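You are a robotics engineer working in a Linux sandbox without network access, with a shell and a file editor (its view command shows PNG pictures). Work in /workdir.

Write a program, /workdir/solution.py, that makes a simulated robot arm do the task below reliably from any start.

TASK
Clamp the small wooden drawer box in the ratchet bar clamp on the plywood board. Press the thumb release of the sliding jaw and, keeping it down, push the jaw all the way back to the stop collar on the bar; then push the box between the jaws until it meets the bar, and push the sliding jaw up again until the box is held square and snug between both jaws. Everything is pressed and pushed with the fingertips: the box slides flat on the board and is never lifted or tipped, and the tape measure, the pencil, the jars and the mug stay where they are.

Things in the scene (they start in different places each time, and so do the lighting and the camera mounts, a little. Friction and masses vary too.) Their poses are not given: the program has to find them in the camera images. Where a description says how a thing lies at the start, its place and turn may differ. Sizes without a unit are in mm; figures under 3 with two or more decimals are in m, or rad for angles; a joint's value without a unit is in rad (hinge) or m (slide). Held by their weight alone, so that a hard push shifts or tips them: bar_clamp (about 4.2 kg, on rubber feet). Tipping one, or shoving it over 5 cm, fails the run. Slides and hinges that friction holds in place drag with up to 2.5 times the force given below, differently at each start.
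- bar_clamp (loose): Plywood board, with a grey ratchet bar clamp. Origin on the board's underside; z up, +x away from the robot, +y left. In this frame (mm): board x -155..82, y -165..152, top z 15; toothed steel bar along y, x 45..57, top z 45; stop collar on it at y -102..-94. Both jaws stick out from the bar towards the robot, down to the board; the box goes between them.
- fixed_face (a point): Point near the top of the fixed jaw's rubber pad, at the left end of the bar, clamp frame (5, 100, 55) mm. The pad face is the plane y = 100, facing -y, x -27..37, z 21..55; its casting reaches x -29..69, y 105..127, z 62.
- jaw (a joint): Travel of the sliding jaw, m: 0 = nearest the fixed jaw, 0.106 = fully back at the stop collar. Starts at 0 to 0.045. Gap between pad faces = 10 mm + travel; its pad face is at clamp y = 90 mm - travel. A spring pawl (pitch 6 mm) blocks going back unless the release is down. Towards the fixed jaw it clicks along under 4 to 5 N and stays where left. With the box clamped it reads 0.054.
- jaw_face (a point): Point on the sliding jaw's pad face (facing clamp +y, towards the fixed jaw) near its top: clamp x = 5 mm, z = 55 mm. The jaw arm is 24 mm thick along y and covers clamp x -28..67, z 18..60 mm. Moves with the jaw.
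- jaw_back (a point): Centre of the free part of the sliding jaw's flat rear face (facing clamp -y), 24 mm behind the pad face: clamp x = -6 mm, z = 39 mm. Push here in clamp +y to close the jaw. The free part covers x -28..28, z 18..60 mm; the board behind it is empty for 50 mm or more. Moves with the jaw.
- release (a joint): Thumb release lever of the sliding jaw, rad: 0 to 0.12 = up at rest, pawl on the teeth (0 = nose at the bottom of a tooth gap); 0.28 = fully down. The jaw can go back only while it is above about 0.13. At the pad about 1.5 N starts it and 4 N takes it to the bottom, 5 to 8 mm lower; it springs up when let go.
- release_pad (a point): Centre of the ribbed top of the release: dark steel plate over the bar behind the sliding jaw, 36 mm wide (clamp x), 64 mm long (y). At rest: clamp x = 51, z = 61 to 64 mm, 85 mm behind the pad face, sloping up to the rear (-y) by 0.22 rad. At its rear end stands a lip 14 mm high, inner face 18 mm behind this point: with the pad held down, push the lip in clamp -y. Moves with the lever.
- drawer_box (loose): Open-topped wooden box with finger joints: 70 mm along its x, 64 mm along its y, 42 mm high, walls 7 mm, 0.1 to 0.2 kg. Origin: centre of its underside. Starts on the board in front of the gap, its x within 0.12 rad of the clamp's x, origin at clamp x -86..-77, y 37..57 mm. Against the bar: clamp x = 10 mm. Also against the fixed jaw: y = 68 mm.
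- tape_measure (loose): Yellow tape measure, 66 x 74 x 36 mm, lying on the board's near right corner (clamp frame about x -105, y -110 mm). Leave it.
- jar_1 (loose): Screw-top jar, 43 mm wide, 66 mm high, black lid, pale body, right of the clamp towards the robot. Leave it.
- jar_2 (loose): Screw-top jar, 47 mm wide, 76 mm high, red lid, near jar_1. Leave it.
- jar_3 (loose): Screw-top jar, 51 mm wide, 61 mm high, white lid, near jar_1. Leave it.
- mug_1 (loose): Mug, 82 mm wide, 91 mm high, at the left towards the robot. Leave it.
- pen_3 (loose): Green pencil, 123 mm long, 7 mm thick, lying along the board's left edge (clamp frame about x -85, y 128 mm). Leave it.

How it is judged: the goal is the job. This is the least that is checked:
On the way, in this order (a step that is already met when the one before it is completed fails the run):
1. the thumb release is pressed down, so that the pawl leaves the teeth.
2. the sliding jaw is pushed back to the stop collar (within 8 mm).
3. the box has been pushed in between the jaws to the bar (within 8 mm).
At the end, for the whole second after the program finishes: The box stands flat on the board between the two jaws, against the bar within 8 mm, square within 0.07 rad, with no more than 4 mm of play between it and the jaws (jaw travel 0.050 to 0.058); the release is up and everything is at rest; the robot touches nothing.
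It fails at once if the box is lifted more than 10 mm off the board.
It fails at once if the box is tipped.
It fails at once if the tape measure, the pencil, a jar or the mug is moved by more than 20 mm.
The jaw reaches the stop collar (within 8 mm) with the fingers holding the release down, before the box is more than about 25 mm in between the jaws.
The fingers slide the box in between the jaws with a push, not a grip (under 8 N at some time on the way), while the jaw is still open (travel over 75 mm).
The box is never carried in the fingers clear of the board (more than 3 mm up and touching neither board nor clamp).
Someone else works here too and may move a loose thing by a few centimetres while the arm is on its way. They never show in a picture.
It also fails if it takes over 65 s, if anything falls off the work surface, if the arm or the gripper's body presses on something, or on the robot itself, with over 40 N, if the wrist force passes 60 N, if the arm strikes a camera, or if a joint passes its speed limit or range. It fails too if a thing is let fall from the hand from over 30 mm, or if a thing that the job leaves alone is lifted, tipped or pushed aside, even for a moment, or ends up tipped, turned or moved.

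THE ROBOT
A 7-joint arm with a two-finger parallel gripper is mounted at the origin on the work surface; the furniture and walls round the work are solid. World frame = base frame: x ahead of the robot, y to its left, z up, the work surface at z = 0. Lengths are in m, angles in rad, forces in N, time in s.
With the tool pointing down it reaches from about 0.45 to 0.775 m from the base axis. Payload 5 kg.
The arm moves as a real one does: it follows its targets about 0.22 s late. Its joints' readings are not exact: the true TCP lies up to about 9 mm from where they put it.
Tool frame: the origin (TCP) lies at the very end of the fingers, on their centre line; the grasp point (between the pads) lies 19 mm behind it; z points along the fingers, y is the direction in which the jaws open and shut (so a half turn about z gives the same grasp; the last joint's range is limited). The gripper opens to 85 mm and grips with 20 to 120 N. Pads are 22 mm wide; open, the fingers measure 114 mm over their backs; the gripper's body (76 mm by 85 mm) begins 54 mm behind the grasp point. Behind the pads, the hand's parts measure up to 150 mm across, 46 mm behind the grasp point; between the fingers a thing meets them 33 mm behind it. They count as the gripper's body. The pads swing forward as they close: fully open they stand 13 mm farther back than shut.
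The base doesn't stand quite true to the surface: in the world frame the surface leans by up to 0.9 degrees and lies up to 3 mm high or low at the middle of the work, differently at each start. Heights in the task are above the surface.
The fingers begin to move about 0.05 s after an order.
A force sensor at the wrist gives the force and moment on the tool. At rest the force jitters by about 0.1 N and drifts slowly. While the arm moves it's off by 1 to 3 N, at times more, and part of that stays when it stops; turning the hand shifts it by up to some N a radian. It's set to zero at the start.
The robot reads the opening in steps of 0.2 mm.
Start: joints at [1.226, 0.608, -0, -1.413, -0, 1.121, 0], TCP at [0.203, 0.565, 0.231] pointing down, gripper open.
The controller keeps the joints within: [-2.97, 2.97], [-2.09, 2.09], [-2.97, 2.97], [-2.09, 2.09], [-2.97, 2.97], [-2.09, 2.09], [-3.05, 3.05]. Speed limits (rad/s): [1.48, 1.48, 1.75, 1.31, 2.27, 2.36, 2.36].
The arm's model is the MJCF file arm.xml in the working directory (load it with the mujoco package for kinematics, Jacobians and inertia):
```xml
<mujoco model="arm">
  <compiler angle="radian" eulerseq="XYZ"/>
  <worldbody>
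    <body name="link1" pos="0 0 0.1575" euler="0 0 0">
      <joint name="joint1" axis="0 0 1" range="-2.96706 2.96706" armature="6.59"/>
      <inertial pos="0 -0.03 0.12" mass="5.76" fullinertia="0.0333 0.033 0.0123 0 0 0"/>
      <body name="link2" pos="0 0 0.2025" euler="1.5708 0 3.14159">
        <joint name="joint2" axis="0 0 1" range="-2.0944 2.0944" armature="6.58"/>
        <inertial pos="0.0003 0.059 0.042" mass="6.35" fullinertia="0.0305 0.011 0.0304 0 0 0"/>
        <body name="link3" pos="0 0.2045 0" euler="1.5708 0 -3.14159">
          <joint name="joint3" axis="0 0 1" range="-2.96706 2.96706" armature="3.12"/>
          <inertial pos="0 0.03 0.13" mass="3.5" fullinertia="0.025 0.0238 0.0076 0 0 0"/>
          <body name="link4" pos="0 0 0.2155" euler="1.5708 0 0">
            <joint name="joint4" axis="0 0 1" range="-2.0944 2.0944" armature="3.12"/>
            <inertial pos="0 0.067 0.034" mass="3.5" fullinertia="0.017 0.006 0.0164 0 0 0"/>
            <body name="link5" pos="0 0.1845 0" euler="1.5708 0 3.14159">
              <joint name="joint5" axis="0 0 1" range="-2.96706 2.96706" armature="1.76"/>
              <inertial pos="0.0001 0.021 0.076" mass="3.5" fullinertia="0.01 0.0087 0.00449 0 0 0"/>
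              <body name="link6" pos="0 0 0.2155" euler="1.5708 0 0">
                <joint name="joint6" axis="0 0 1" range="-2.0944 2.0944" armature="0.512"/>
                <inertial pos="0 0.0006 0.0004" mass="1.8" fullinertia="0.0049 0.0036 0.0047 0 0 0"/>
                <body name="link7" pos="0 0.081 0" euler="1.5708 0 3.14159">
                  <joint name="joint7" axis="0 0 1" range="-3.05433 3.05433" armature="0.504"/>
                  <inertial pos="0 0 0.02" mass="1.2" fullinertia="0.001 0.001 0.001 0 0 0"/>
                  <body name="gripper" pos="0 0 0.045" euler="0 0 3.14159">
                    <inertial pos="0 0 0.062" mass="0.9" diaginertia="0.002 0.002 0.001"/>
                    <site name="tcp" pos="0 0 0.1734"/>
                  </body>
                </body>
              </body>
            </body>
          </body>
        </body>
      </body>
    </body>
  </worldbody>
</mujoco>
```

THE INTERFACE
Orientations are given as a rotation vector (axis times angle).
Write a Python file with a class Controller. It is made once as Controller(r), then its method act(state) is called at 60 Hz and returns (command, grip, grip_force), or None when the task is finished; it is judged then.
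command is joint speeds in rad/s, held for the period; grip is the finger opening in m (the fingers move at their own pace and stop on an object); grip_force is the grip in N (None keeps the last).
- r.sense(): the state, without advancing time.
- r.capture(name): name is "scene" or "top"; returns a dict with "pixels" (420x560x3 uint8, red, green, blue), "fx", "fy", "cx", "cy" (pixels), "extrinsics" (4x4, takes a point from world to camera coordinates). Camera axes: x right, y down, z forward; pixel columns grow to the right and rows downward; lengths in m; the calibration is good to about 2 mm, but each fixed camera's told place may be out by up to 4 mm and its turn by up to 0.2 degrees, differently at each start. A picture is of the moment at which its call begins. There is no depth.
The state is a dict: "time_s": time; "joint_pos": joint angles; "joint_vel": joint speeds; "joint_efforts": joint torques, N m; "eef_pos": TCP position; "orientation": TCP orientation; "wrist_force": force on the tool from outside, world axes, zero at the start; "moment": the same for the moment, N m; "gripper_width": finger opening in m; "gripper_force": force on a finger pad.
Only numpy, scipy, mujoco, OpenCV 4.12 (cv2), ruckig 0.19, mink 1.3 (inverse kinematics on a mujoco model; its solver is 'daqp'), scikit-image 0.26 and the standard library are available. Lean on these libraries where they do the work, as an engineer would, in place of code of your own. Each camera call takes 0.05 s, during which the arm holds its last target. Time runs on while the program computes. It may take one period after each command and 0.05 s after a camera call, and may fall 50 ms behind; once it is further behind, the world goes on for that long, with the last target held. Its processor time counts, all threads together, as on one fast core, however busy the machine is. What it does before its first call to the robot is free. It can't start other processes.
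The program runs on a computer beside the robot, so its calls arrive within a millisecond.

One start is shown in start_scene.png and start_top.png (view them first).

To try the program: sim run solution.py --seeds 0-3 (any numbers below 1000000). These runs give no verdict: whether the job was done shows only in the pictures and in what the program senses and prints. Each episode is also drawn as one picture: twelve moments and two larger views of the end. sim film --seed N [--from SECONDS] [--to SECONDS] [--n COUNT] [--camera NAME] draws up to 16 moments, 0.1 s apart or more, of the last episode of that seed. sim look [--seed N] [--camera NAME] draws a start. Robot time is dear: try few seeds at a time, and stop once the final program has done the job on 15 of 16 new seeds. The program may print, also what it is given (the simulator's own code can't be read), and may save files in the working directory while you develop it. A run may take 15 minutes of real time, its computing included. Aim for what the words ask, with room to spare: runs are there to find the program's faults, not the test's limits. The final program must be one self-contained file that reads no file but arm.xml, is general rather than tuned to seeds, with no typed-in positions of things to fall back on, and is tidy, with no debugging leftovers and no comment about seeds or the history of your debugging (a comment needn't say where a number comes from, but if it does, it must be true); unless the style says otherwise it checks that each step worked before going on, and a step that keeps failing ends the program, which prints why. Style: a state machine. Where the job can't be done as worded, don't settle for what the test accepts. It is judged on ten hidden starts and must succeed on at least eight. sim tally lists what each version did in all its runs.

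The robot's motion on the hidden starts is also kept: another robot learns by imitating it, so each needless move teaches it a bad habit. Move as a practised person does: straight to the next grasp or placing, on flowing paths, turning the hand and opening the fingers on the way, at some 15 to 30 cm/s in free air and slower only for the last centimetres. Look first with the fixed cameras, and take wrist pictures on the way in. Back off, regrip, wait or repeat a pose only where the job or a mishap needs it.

View /workdir/start_scene.png

View /workdir/start_top.png

```bash
cd /workdir; ls -la; sim --help; sim run --help; sim look --help; sim film --help; nproc
```

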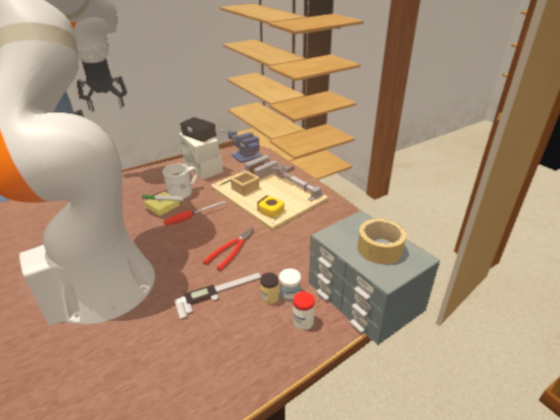

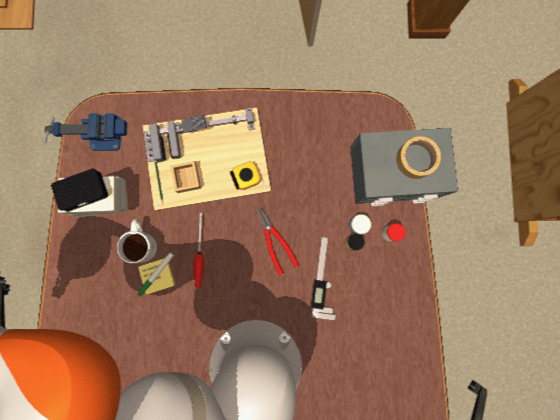

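```text
total 644
drwxr-xr-x  3 agent agent   4096 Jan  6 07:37 .
drwxr-xr-x 23 root  root    4096 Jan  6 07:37 ..
-rw-r--r--  1 agent agent   2247 Jan  1  1970 arm.xml
drwxr-xr-x  2 agent agent   4096 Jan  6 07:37 pics
-rw-r--r--  1 agent agent 259987 Jan  1  1970 start_scene.png
-rw-r--r--  1 agent agent 377855 Jan  1  1970 start_top.png
usage: sim [-h] {run,look,film,tally} ...

positional arguments:
  {run,look,film,tally}

options:
  -h, --help            show this help message and exit
usage: sim run [-h] [--seeds SEEDS] [--film] program

positional arguments:
  program

options:
  -h, --help     show this help message and exit
  --seeds SEEDS
  --film
usage: sim look [-h] [--seed SEED] [--camera CAMERA]

options:
  -h, --help       show this help message and exit
  --seed SEED
  --camera CAMERA
usage: sim film [-h] [--seed SEED] [--from START] [--to STOP] [--n N]
                [--camera CAMERA]

options:
  -h, --help       show this help message and exit
  --seed SEED
  --from START
  --to STOP
  --n N
  --camera CAMERA
4
```

```bash
cd /workdir; mkdir -p dev data; cat > dev/grab.py <<'E'
import numpy as np, pickle, glob
class Controller:
    def __init__(s, r):
        s.r=r
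    def act(s, st):
        d={'state':st}
        for n in ('top','scene'):
            d[n]=[s.r.capture(n) for _ in range(2)]
        k=len(glob.glob('data/g*.pkl'))
        import os
        pickle.dump(d,open('data/g%03d_%d.pkl'%(k,os.getpid()),'wb'))
        print(k,st)
        for n in ('top','scene'): print({a:b for a,b in d[n][0].items() if a!='pixels'})
        return None
E
time sim run dev/grab.py --seeds 0-3; ls data pics
```

```text
seed 0: ran (1.5 s)
  peaks (forces smoothed over 0.04 s; joint_speed as a share of its limit): {'wrist_N': 0.03, 'joint_speed': 0.0}
  printed:
    3 {'time_s': 0.0, 'joint_pos': array([ 1.22598833e+00,  6.07793742e-01,  2.21937396e-05, -1.41319510e+00,
            1.75130209e-08,  1.12056957e+00,  2.19991439e-05]), 'joint_vel': array([-0.00305255, -0.00124323, -0.00251845, -0.00019563,  0.00127577,
            0.00452858,  0.00044307]), 'joint_efforts': array([-2.00748484e-01, -5.86198352e+01, -5.70250732e-01,  2.36161611e+01,
           -6.29004024e-01,  5.64752092e-02,  4.62261856e-03]), 'eef_pos': array([0.2027977 , 0.56468831, 0.23132661]), 'orientation': array([-2.56957883e+00, -1.80739593e+00, -3.25276856e-05]), 'wrist_force': array([0., 0., 0.]), 'moment': array([-0.00202214, -0.001308  , -0.00304162]), 'gripper_force': 0.0, 'gripper_width': 0.08531000000000001}
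    {'fx': 500.87280492138774, 'fy': 500.87280492138774, 'cx': 281.94475505414607, 'cy': 193.42052038370068, 'extrinsics': array([[ 0.00405183, -0.99997333, -0.0060765 , -0.04047961],
           [-0.98969218, -0.00314014, -0.14317657,  0.47393715],
           [ 0.14315367,  0.00659399, -0.98967851,  1.31611707],
           [ 0.        ,  0.        ,  0.        ,  1.        ]])}
    {'fx': 404.15169308755117, 'fy': 404.15169308755117, 'cx': 280.18541546307836, 'cy': 211.6640674877068, 'extrinsics': array([[ 0.85690785, -0.51455384, -0.03071302, -0.41289839],
           [-0.30840445, -0.46403344, -0.83039729,  0.16218693],
           [ 0.41303224,  0.72104599, -0.55632459,  1.02061526],
           [ 0.        ,  0.        ,  0.        ,  1.        ]])}
seed 1: ran (1.5 s)
  peaks (forces smoothed over 0.04 s; joint_speed as a share of its limit): {'wrist_N': 0.02, 'joint_speed': 0.0}
  printed:
    1 {'time_s': 0.0, 'joint_pos': array([ 1.22600243e+00,  6.07806568e-01,  2.57700317e-06, -1.41320926e+00,
            3.99077617e-06,  1.12060654e+00, -5.94762993e-06]), 'joint_vel': array([-0.00258173, -0.00022343,  0.00331877,  0.00253936,  0.00145926,
            0.00317711,  0.00143489]), 'joint_efforts': array([-6.86407811e-01, -5.81716254e+01, -7.90068735e-01,  2.38076222e+01,
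           -6.49155929e-01,  2.29892514e-02,  4.63441496e-03]), 'eef_pos': array([0.20279262, 0.5646695 , 0.23131382]), 'orientation': array([ 2.56957096e+00,  1.80743689e+00, -4.27423952e-05]), 'wrist_force': array([0., 0., 0.]), 'moment': array([ 0.0030015 , -0.0068673 ,  0.00203176]), 'gripper_force': 0.0, 'gripper_width': 0.08531000000000001}
    {'fx': 500.87280492138774, 'fy': 500.87280492138774, 'cx': 281.94475505414607, 'cy': 193.42052038370068, 'extrinsics': array([[-0.01918103, -0.99979311,  0.00676996, -0.05004686],
           [-0.99412778,  0.01835021, -0.10664531,  0.44447388],
           [ 0.10649901, -0.00877577, -0.99427408,  1.32622882],
           [ 0.        ,  0.        ,  0.        ,  1.        ]])}
    {'fx': 404.15169308755117, 'fy': 404.15169308755117, 'cx': 280.18541546307836, 'cy': 211.6640674877068, 'extrinsics': array([[ 0.8572717 , -0.51470892, -0.01264764, -0.43330225],
           [-0.30062848, -0.48046609, -0.82387794,  0.17444917],
           [ 0.41798057,  0.71008948, -0.56662614,  0.99950446],
           [ 0.        ,  0.        ,  0.        ,  1.        ]])}
seed 2: ran (1.5 s)
  peaks (forces smoothed over 0.04 s; joint_speed as a share of its limit): {'wrist_N': 0.02, 'joint_speed': 0.0}
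  printed:
    0 {'time_s': 0.0, 'joint_pos': array([ 1.22602149e+00,  6.07807145e-01,  1.17242850e-05, -1.41319649e+00,
           -1.14270072e-05,  1.12061783e+00,  3.49518328e-06]), 'joint_vel': array([ 0.00167635,  0.00098869,  0.00200035, -0.00239949,  0.00136312,
            0.00070533,  0.00043186]), 'joint_efforts': array([-8.16111547e-02, -5.87194176e+01, -5.20399560e-01,  2.35727634e+01,
           -6.21454600e-01,  6.51416382e-02, -8.56464207e-04]), 'eef_pos': array([0.20278177, 0.56467615, 0.23131807]), 'orientation': array([ 2.56954405e+00,  1.80746374e+00, -3.37618209e-05]), 'wrist_force': array([0., 0., 0.]), 'moment': array([ 0.00075592,  0.00394368, -0.00214787]), 'gripper_force': 0.0, 'gripper_width': 0.08531000000000001}
    {'fx': 500.87280492138774, 'fy': 500.87280492138774, 'cx': 281.94475505414607, 'cy': 193.42052038370068, 'extrinsics': array([[-0.02885338, -0.99944225, -0.01681281, -0.03770444],
           [-0.98957123,  0.03093501, -0.14068334,  0.45846121],
           [ 0.14112498,  0.01257828, -0.98991188,  1.33952617],
           [ 0.        ,  0.        ,  0.        ,  1.        ]])}
    {'fx': 404.15169308755117, 'fy': 404.15169308755117, 'cx': 280.18541546307836, 'cy': 211.6640674877068, 'extrinsics': array([[ 0.86209996, -0.50673614,  0.00146673, -0.424691  ],
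           [-0.28266946, -0.4832981 , -0.82856558,  0.14468146],
           [ 0.42057299,  0.71389175, -0.5598901 ,  1.02428192],
           [ 0.        ,  0.        ,  0.        ,  1.        ]])}
seed 3: ran (1.5 s)
  peaks (forces smoothed over 0.04 s; joint_speed as a share of its limit): {'wrist_N': 0.03, 'joint_speed': 0.0}
  printed:
    2 {'time_s': 0.0, 'joint_pos': array([ 1.22600782e+00,  6.07804522e-01, -2.41812510e-06, -1.41319817e+00,
            2.29642185e-05,  1.12059934e+00,  7.93991739e-06]), 'joint_vel': array([ 3.23163233e-04,  1.94301200e-03, -5.99706085e-04, -1.33878040e-03,
            9.77884256e-05, -2.50246902e-03,  9.70486299e-06]), 'joint_efforts': array([ 7.17317361e-01, -5.86593972e+01, -1.38304564e-01,  2.35892742e+01,
           -5.87900406e-01,  6.37742408e-02,  5.67620110e-03]), 'eef_pos': array([0.20279001, 0.56467858, 0.23131904]), 'orientation': array([-2.56959190e+00, -1.80741158e+00,  2.94826589e-05]), 'wrist_force': array([0., 0., 0.]), 'moment': array([-0.00199763, -0.00277707, -0.00424662]), 'gripper_force': 0.0, 'gripper_width': 0.08531000000000001}
    {'fx': 500.87280492138774, 'fy': 500.87280492138774, 'cx': 281.94475505414607, 'cy': 193.42052038370068, 'extrinsics': array([[-0.01238664, -0.9998749 , -0.00983655, -0.04392984],
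           [-0.98993072,  0.01364952, -0.14089307,  0.45489492],
           [ 0.14100971,  0.00799231, -0.98997595,  1.33091437],
           [ 0.        ,  0.        ,  0.        ,  1.        ]])}
    {'fx': 404.15169308755117, 'fy': 404.15169308755117, 'cx': 280.18541546307836, 'cy': 211.6640674877068, 'extrinsics': array([[ 0.87514028, -0.48276013,  0.03274371, -0.41792109],
           [-0.24227538, -0.49575883, -0.83398191,  0.14751322],
           [ 0.4188462 ,  0.72191816, -0.55081942,  1.01453836],
           [ 0.        ,  0.        ,  0.        ,  1.        ]])}
4 run
data:
g000_906.pkl
g001_904.pkl
g002_905.pkl
g003_902.pkl

pics:

real	0m7.460s
user	0m0.024s
sys	0m0.004s
```

```bash
cd /workdir; cat > dev/zoom.py <<'E'
import pickle,glob,cv2,numpy as np
fs=sorted(glob.glob('data/g*.pkl'))
rows=[];rows2=[]
for f in fs[:4]:
    d=pickle.load(open(f,'rb'))
    a=d['top'][0]['pixels'];b=d['top'][1]['pixels']
    print(np.std(a.astype(float)-b))
    rows.append(cv2.resize(a[70:240,110:310],None,fx=4,fy=4,interpolation=cv2.INTER_CUBIC))
    rows2.append(cv2.resize(d['scene'][0]['pixels'][120:250,180:360],None,fx=4.5,fy=4.5,interpolation=cv2.INTER_CUBIC))
cv2.imwrite('pics/z.png',np.vstack([np.hstack(rows[:2]),np.hstack(rows[2:])])[:,:,::-1])
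cv2.imwrite('pics/z2.png',np.vstack([np.hstack(rows2[:2]),np.hstack(rows2[2:])])[:,:,::-1])
E
python3 dev/zoom.py
```

View /workdir/pics/z.png

View /workdir/pics/z2.png

```text
3.0404034134952562
3.093123632959376
3.0239411059144983
2.990095030540456
```

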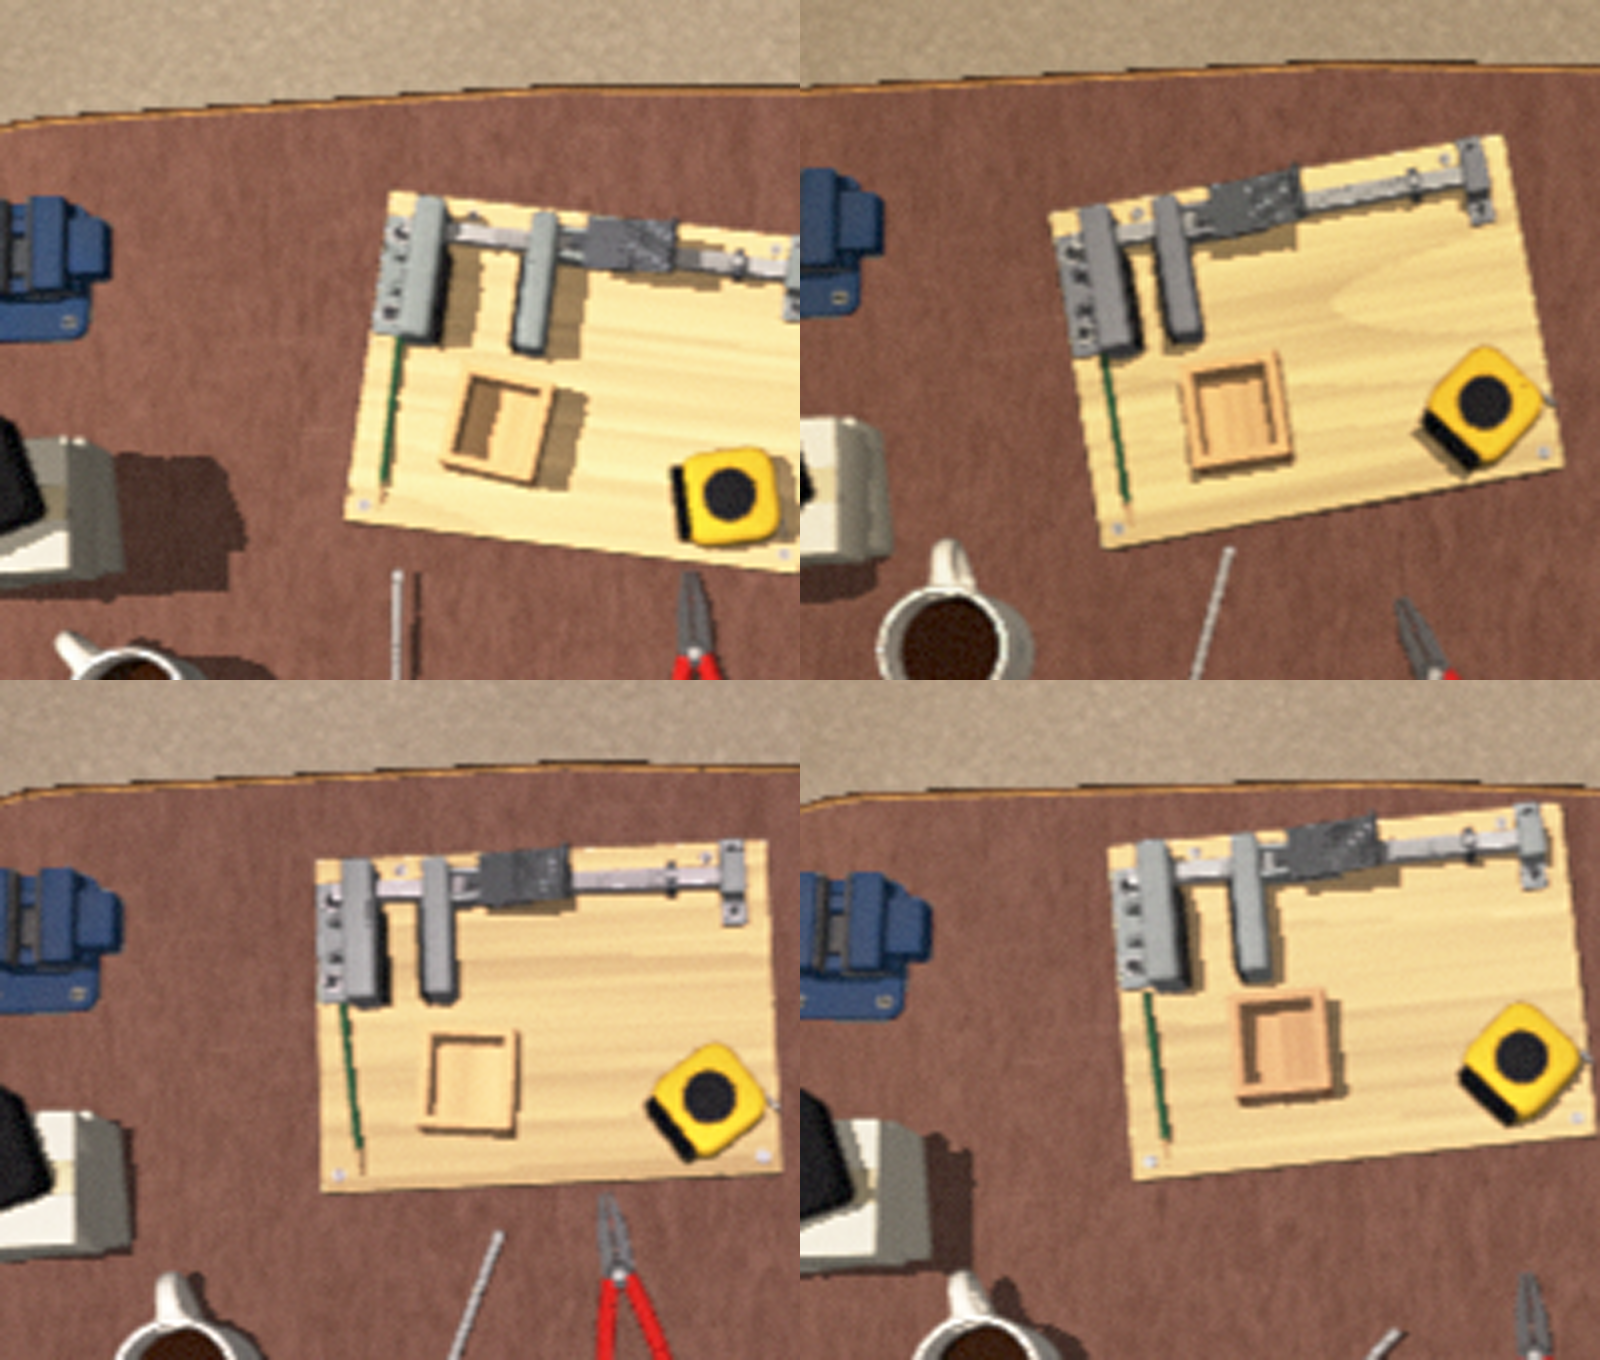

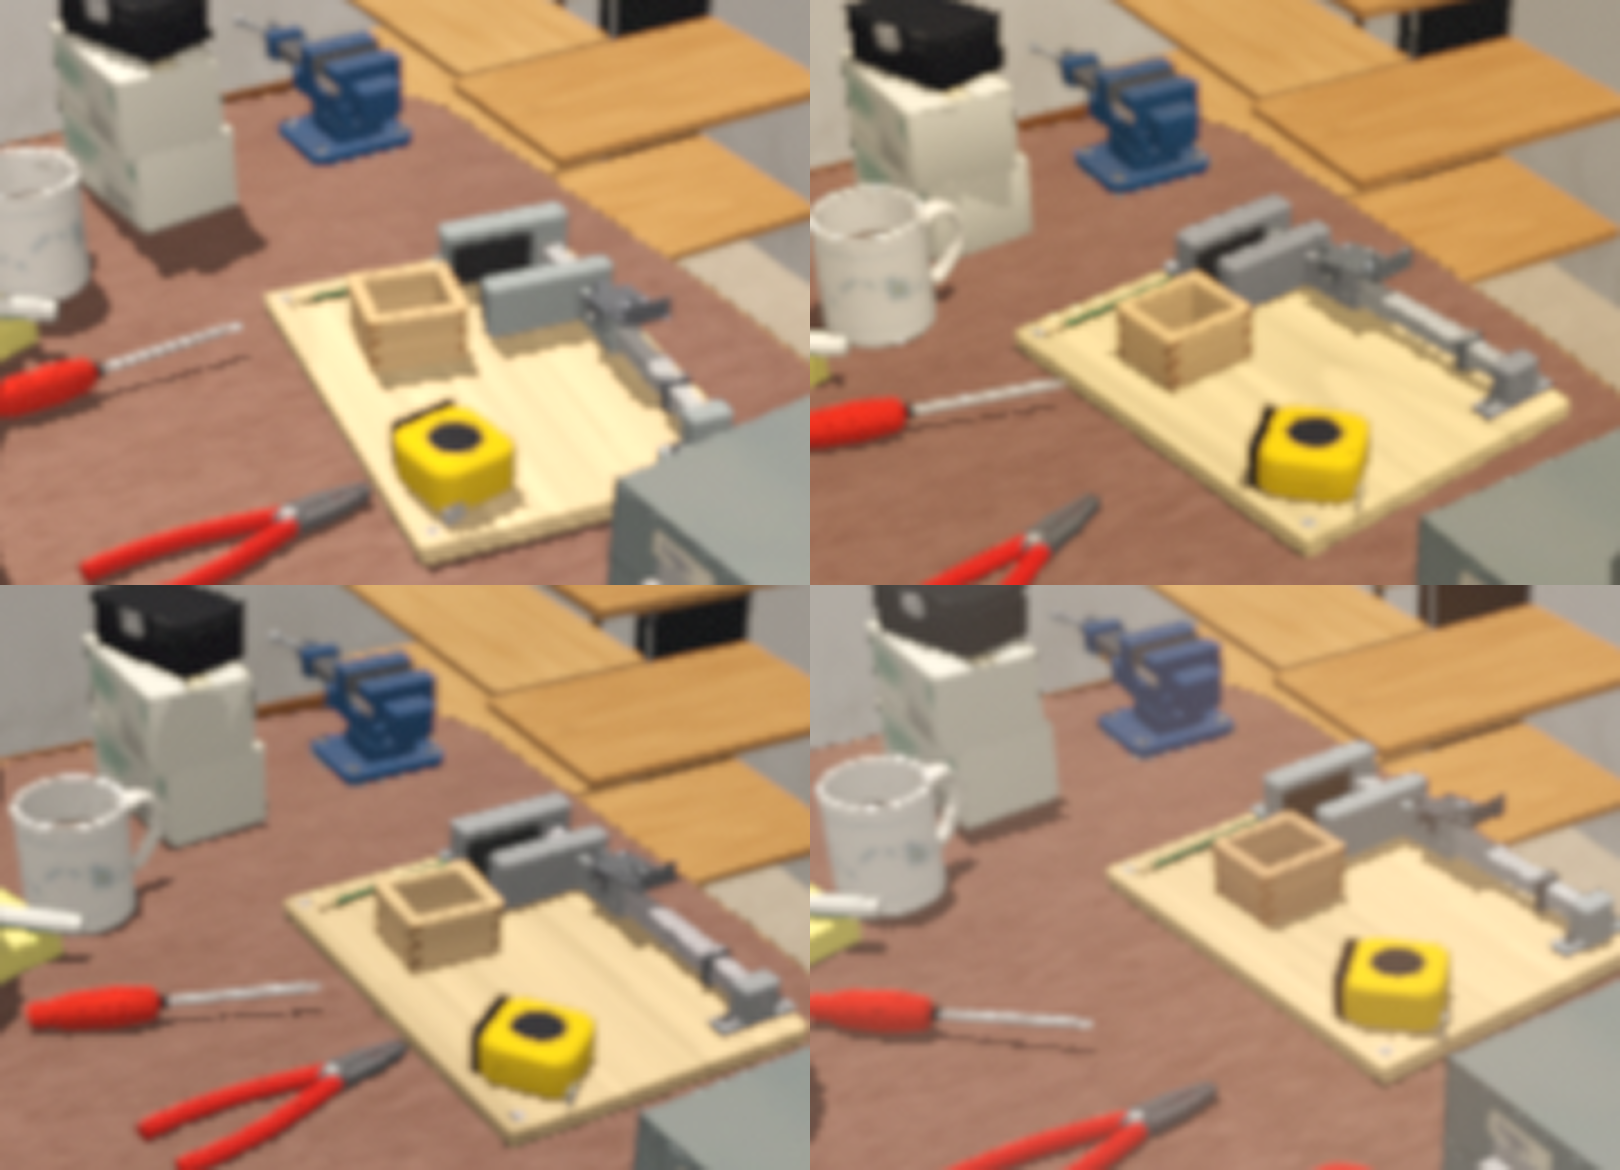

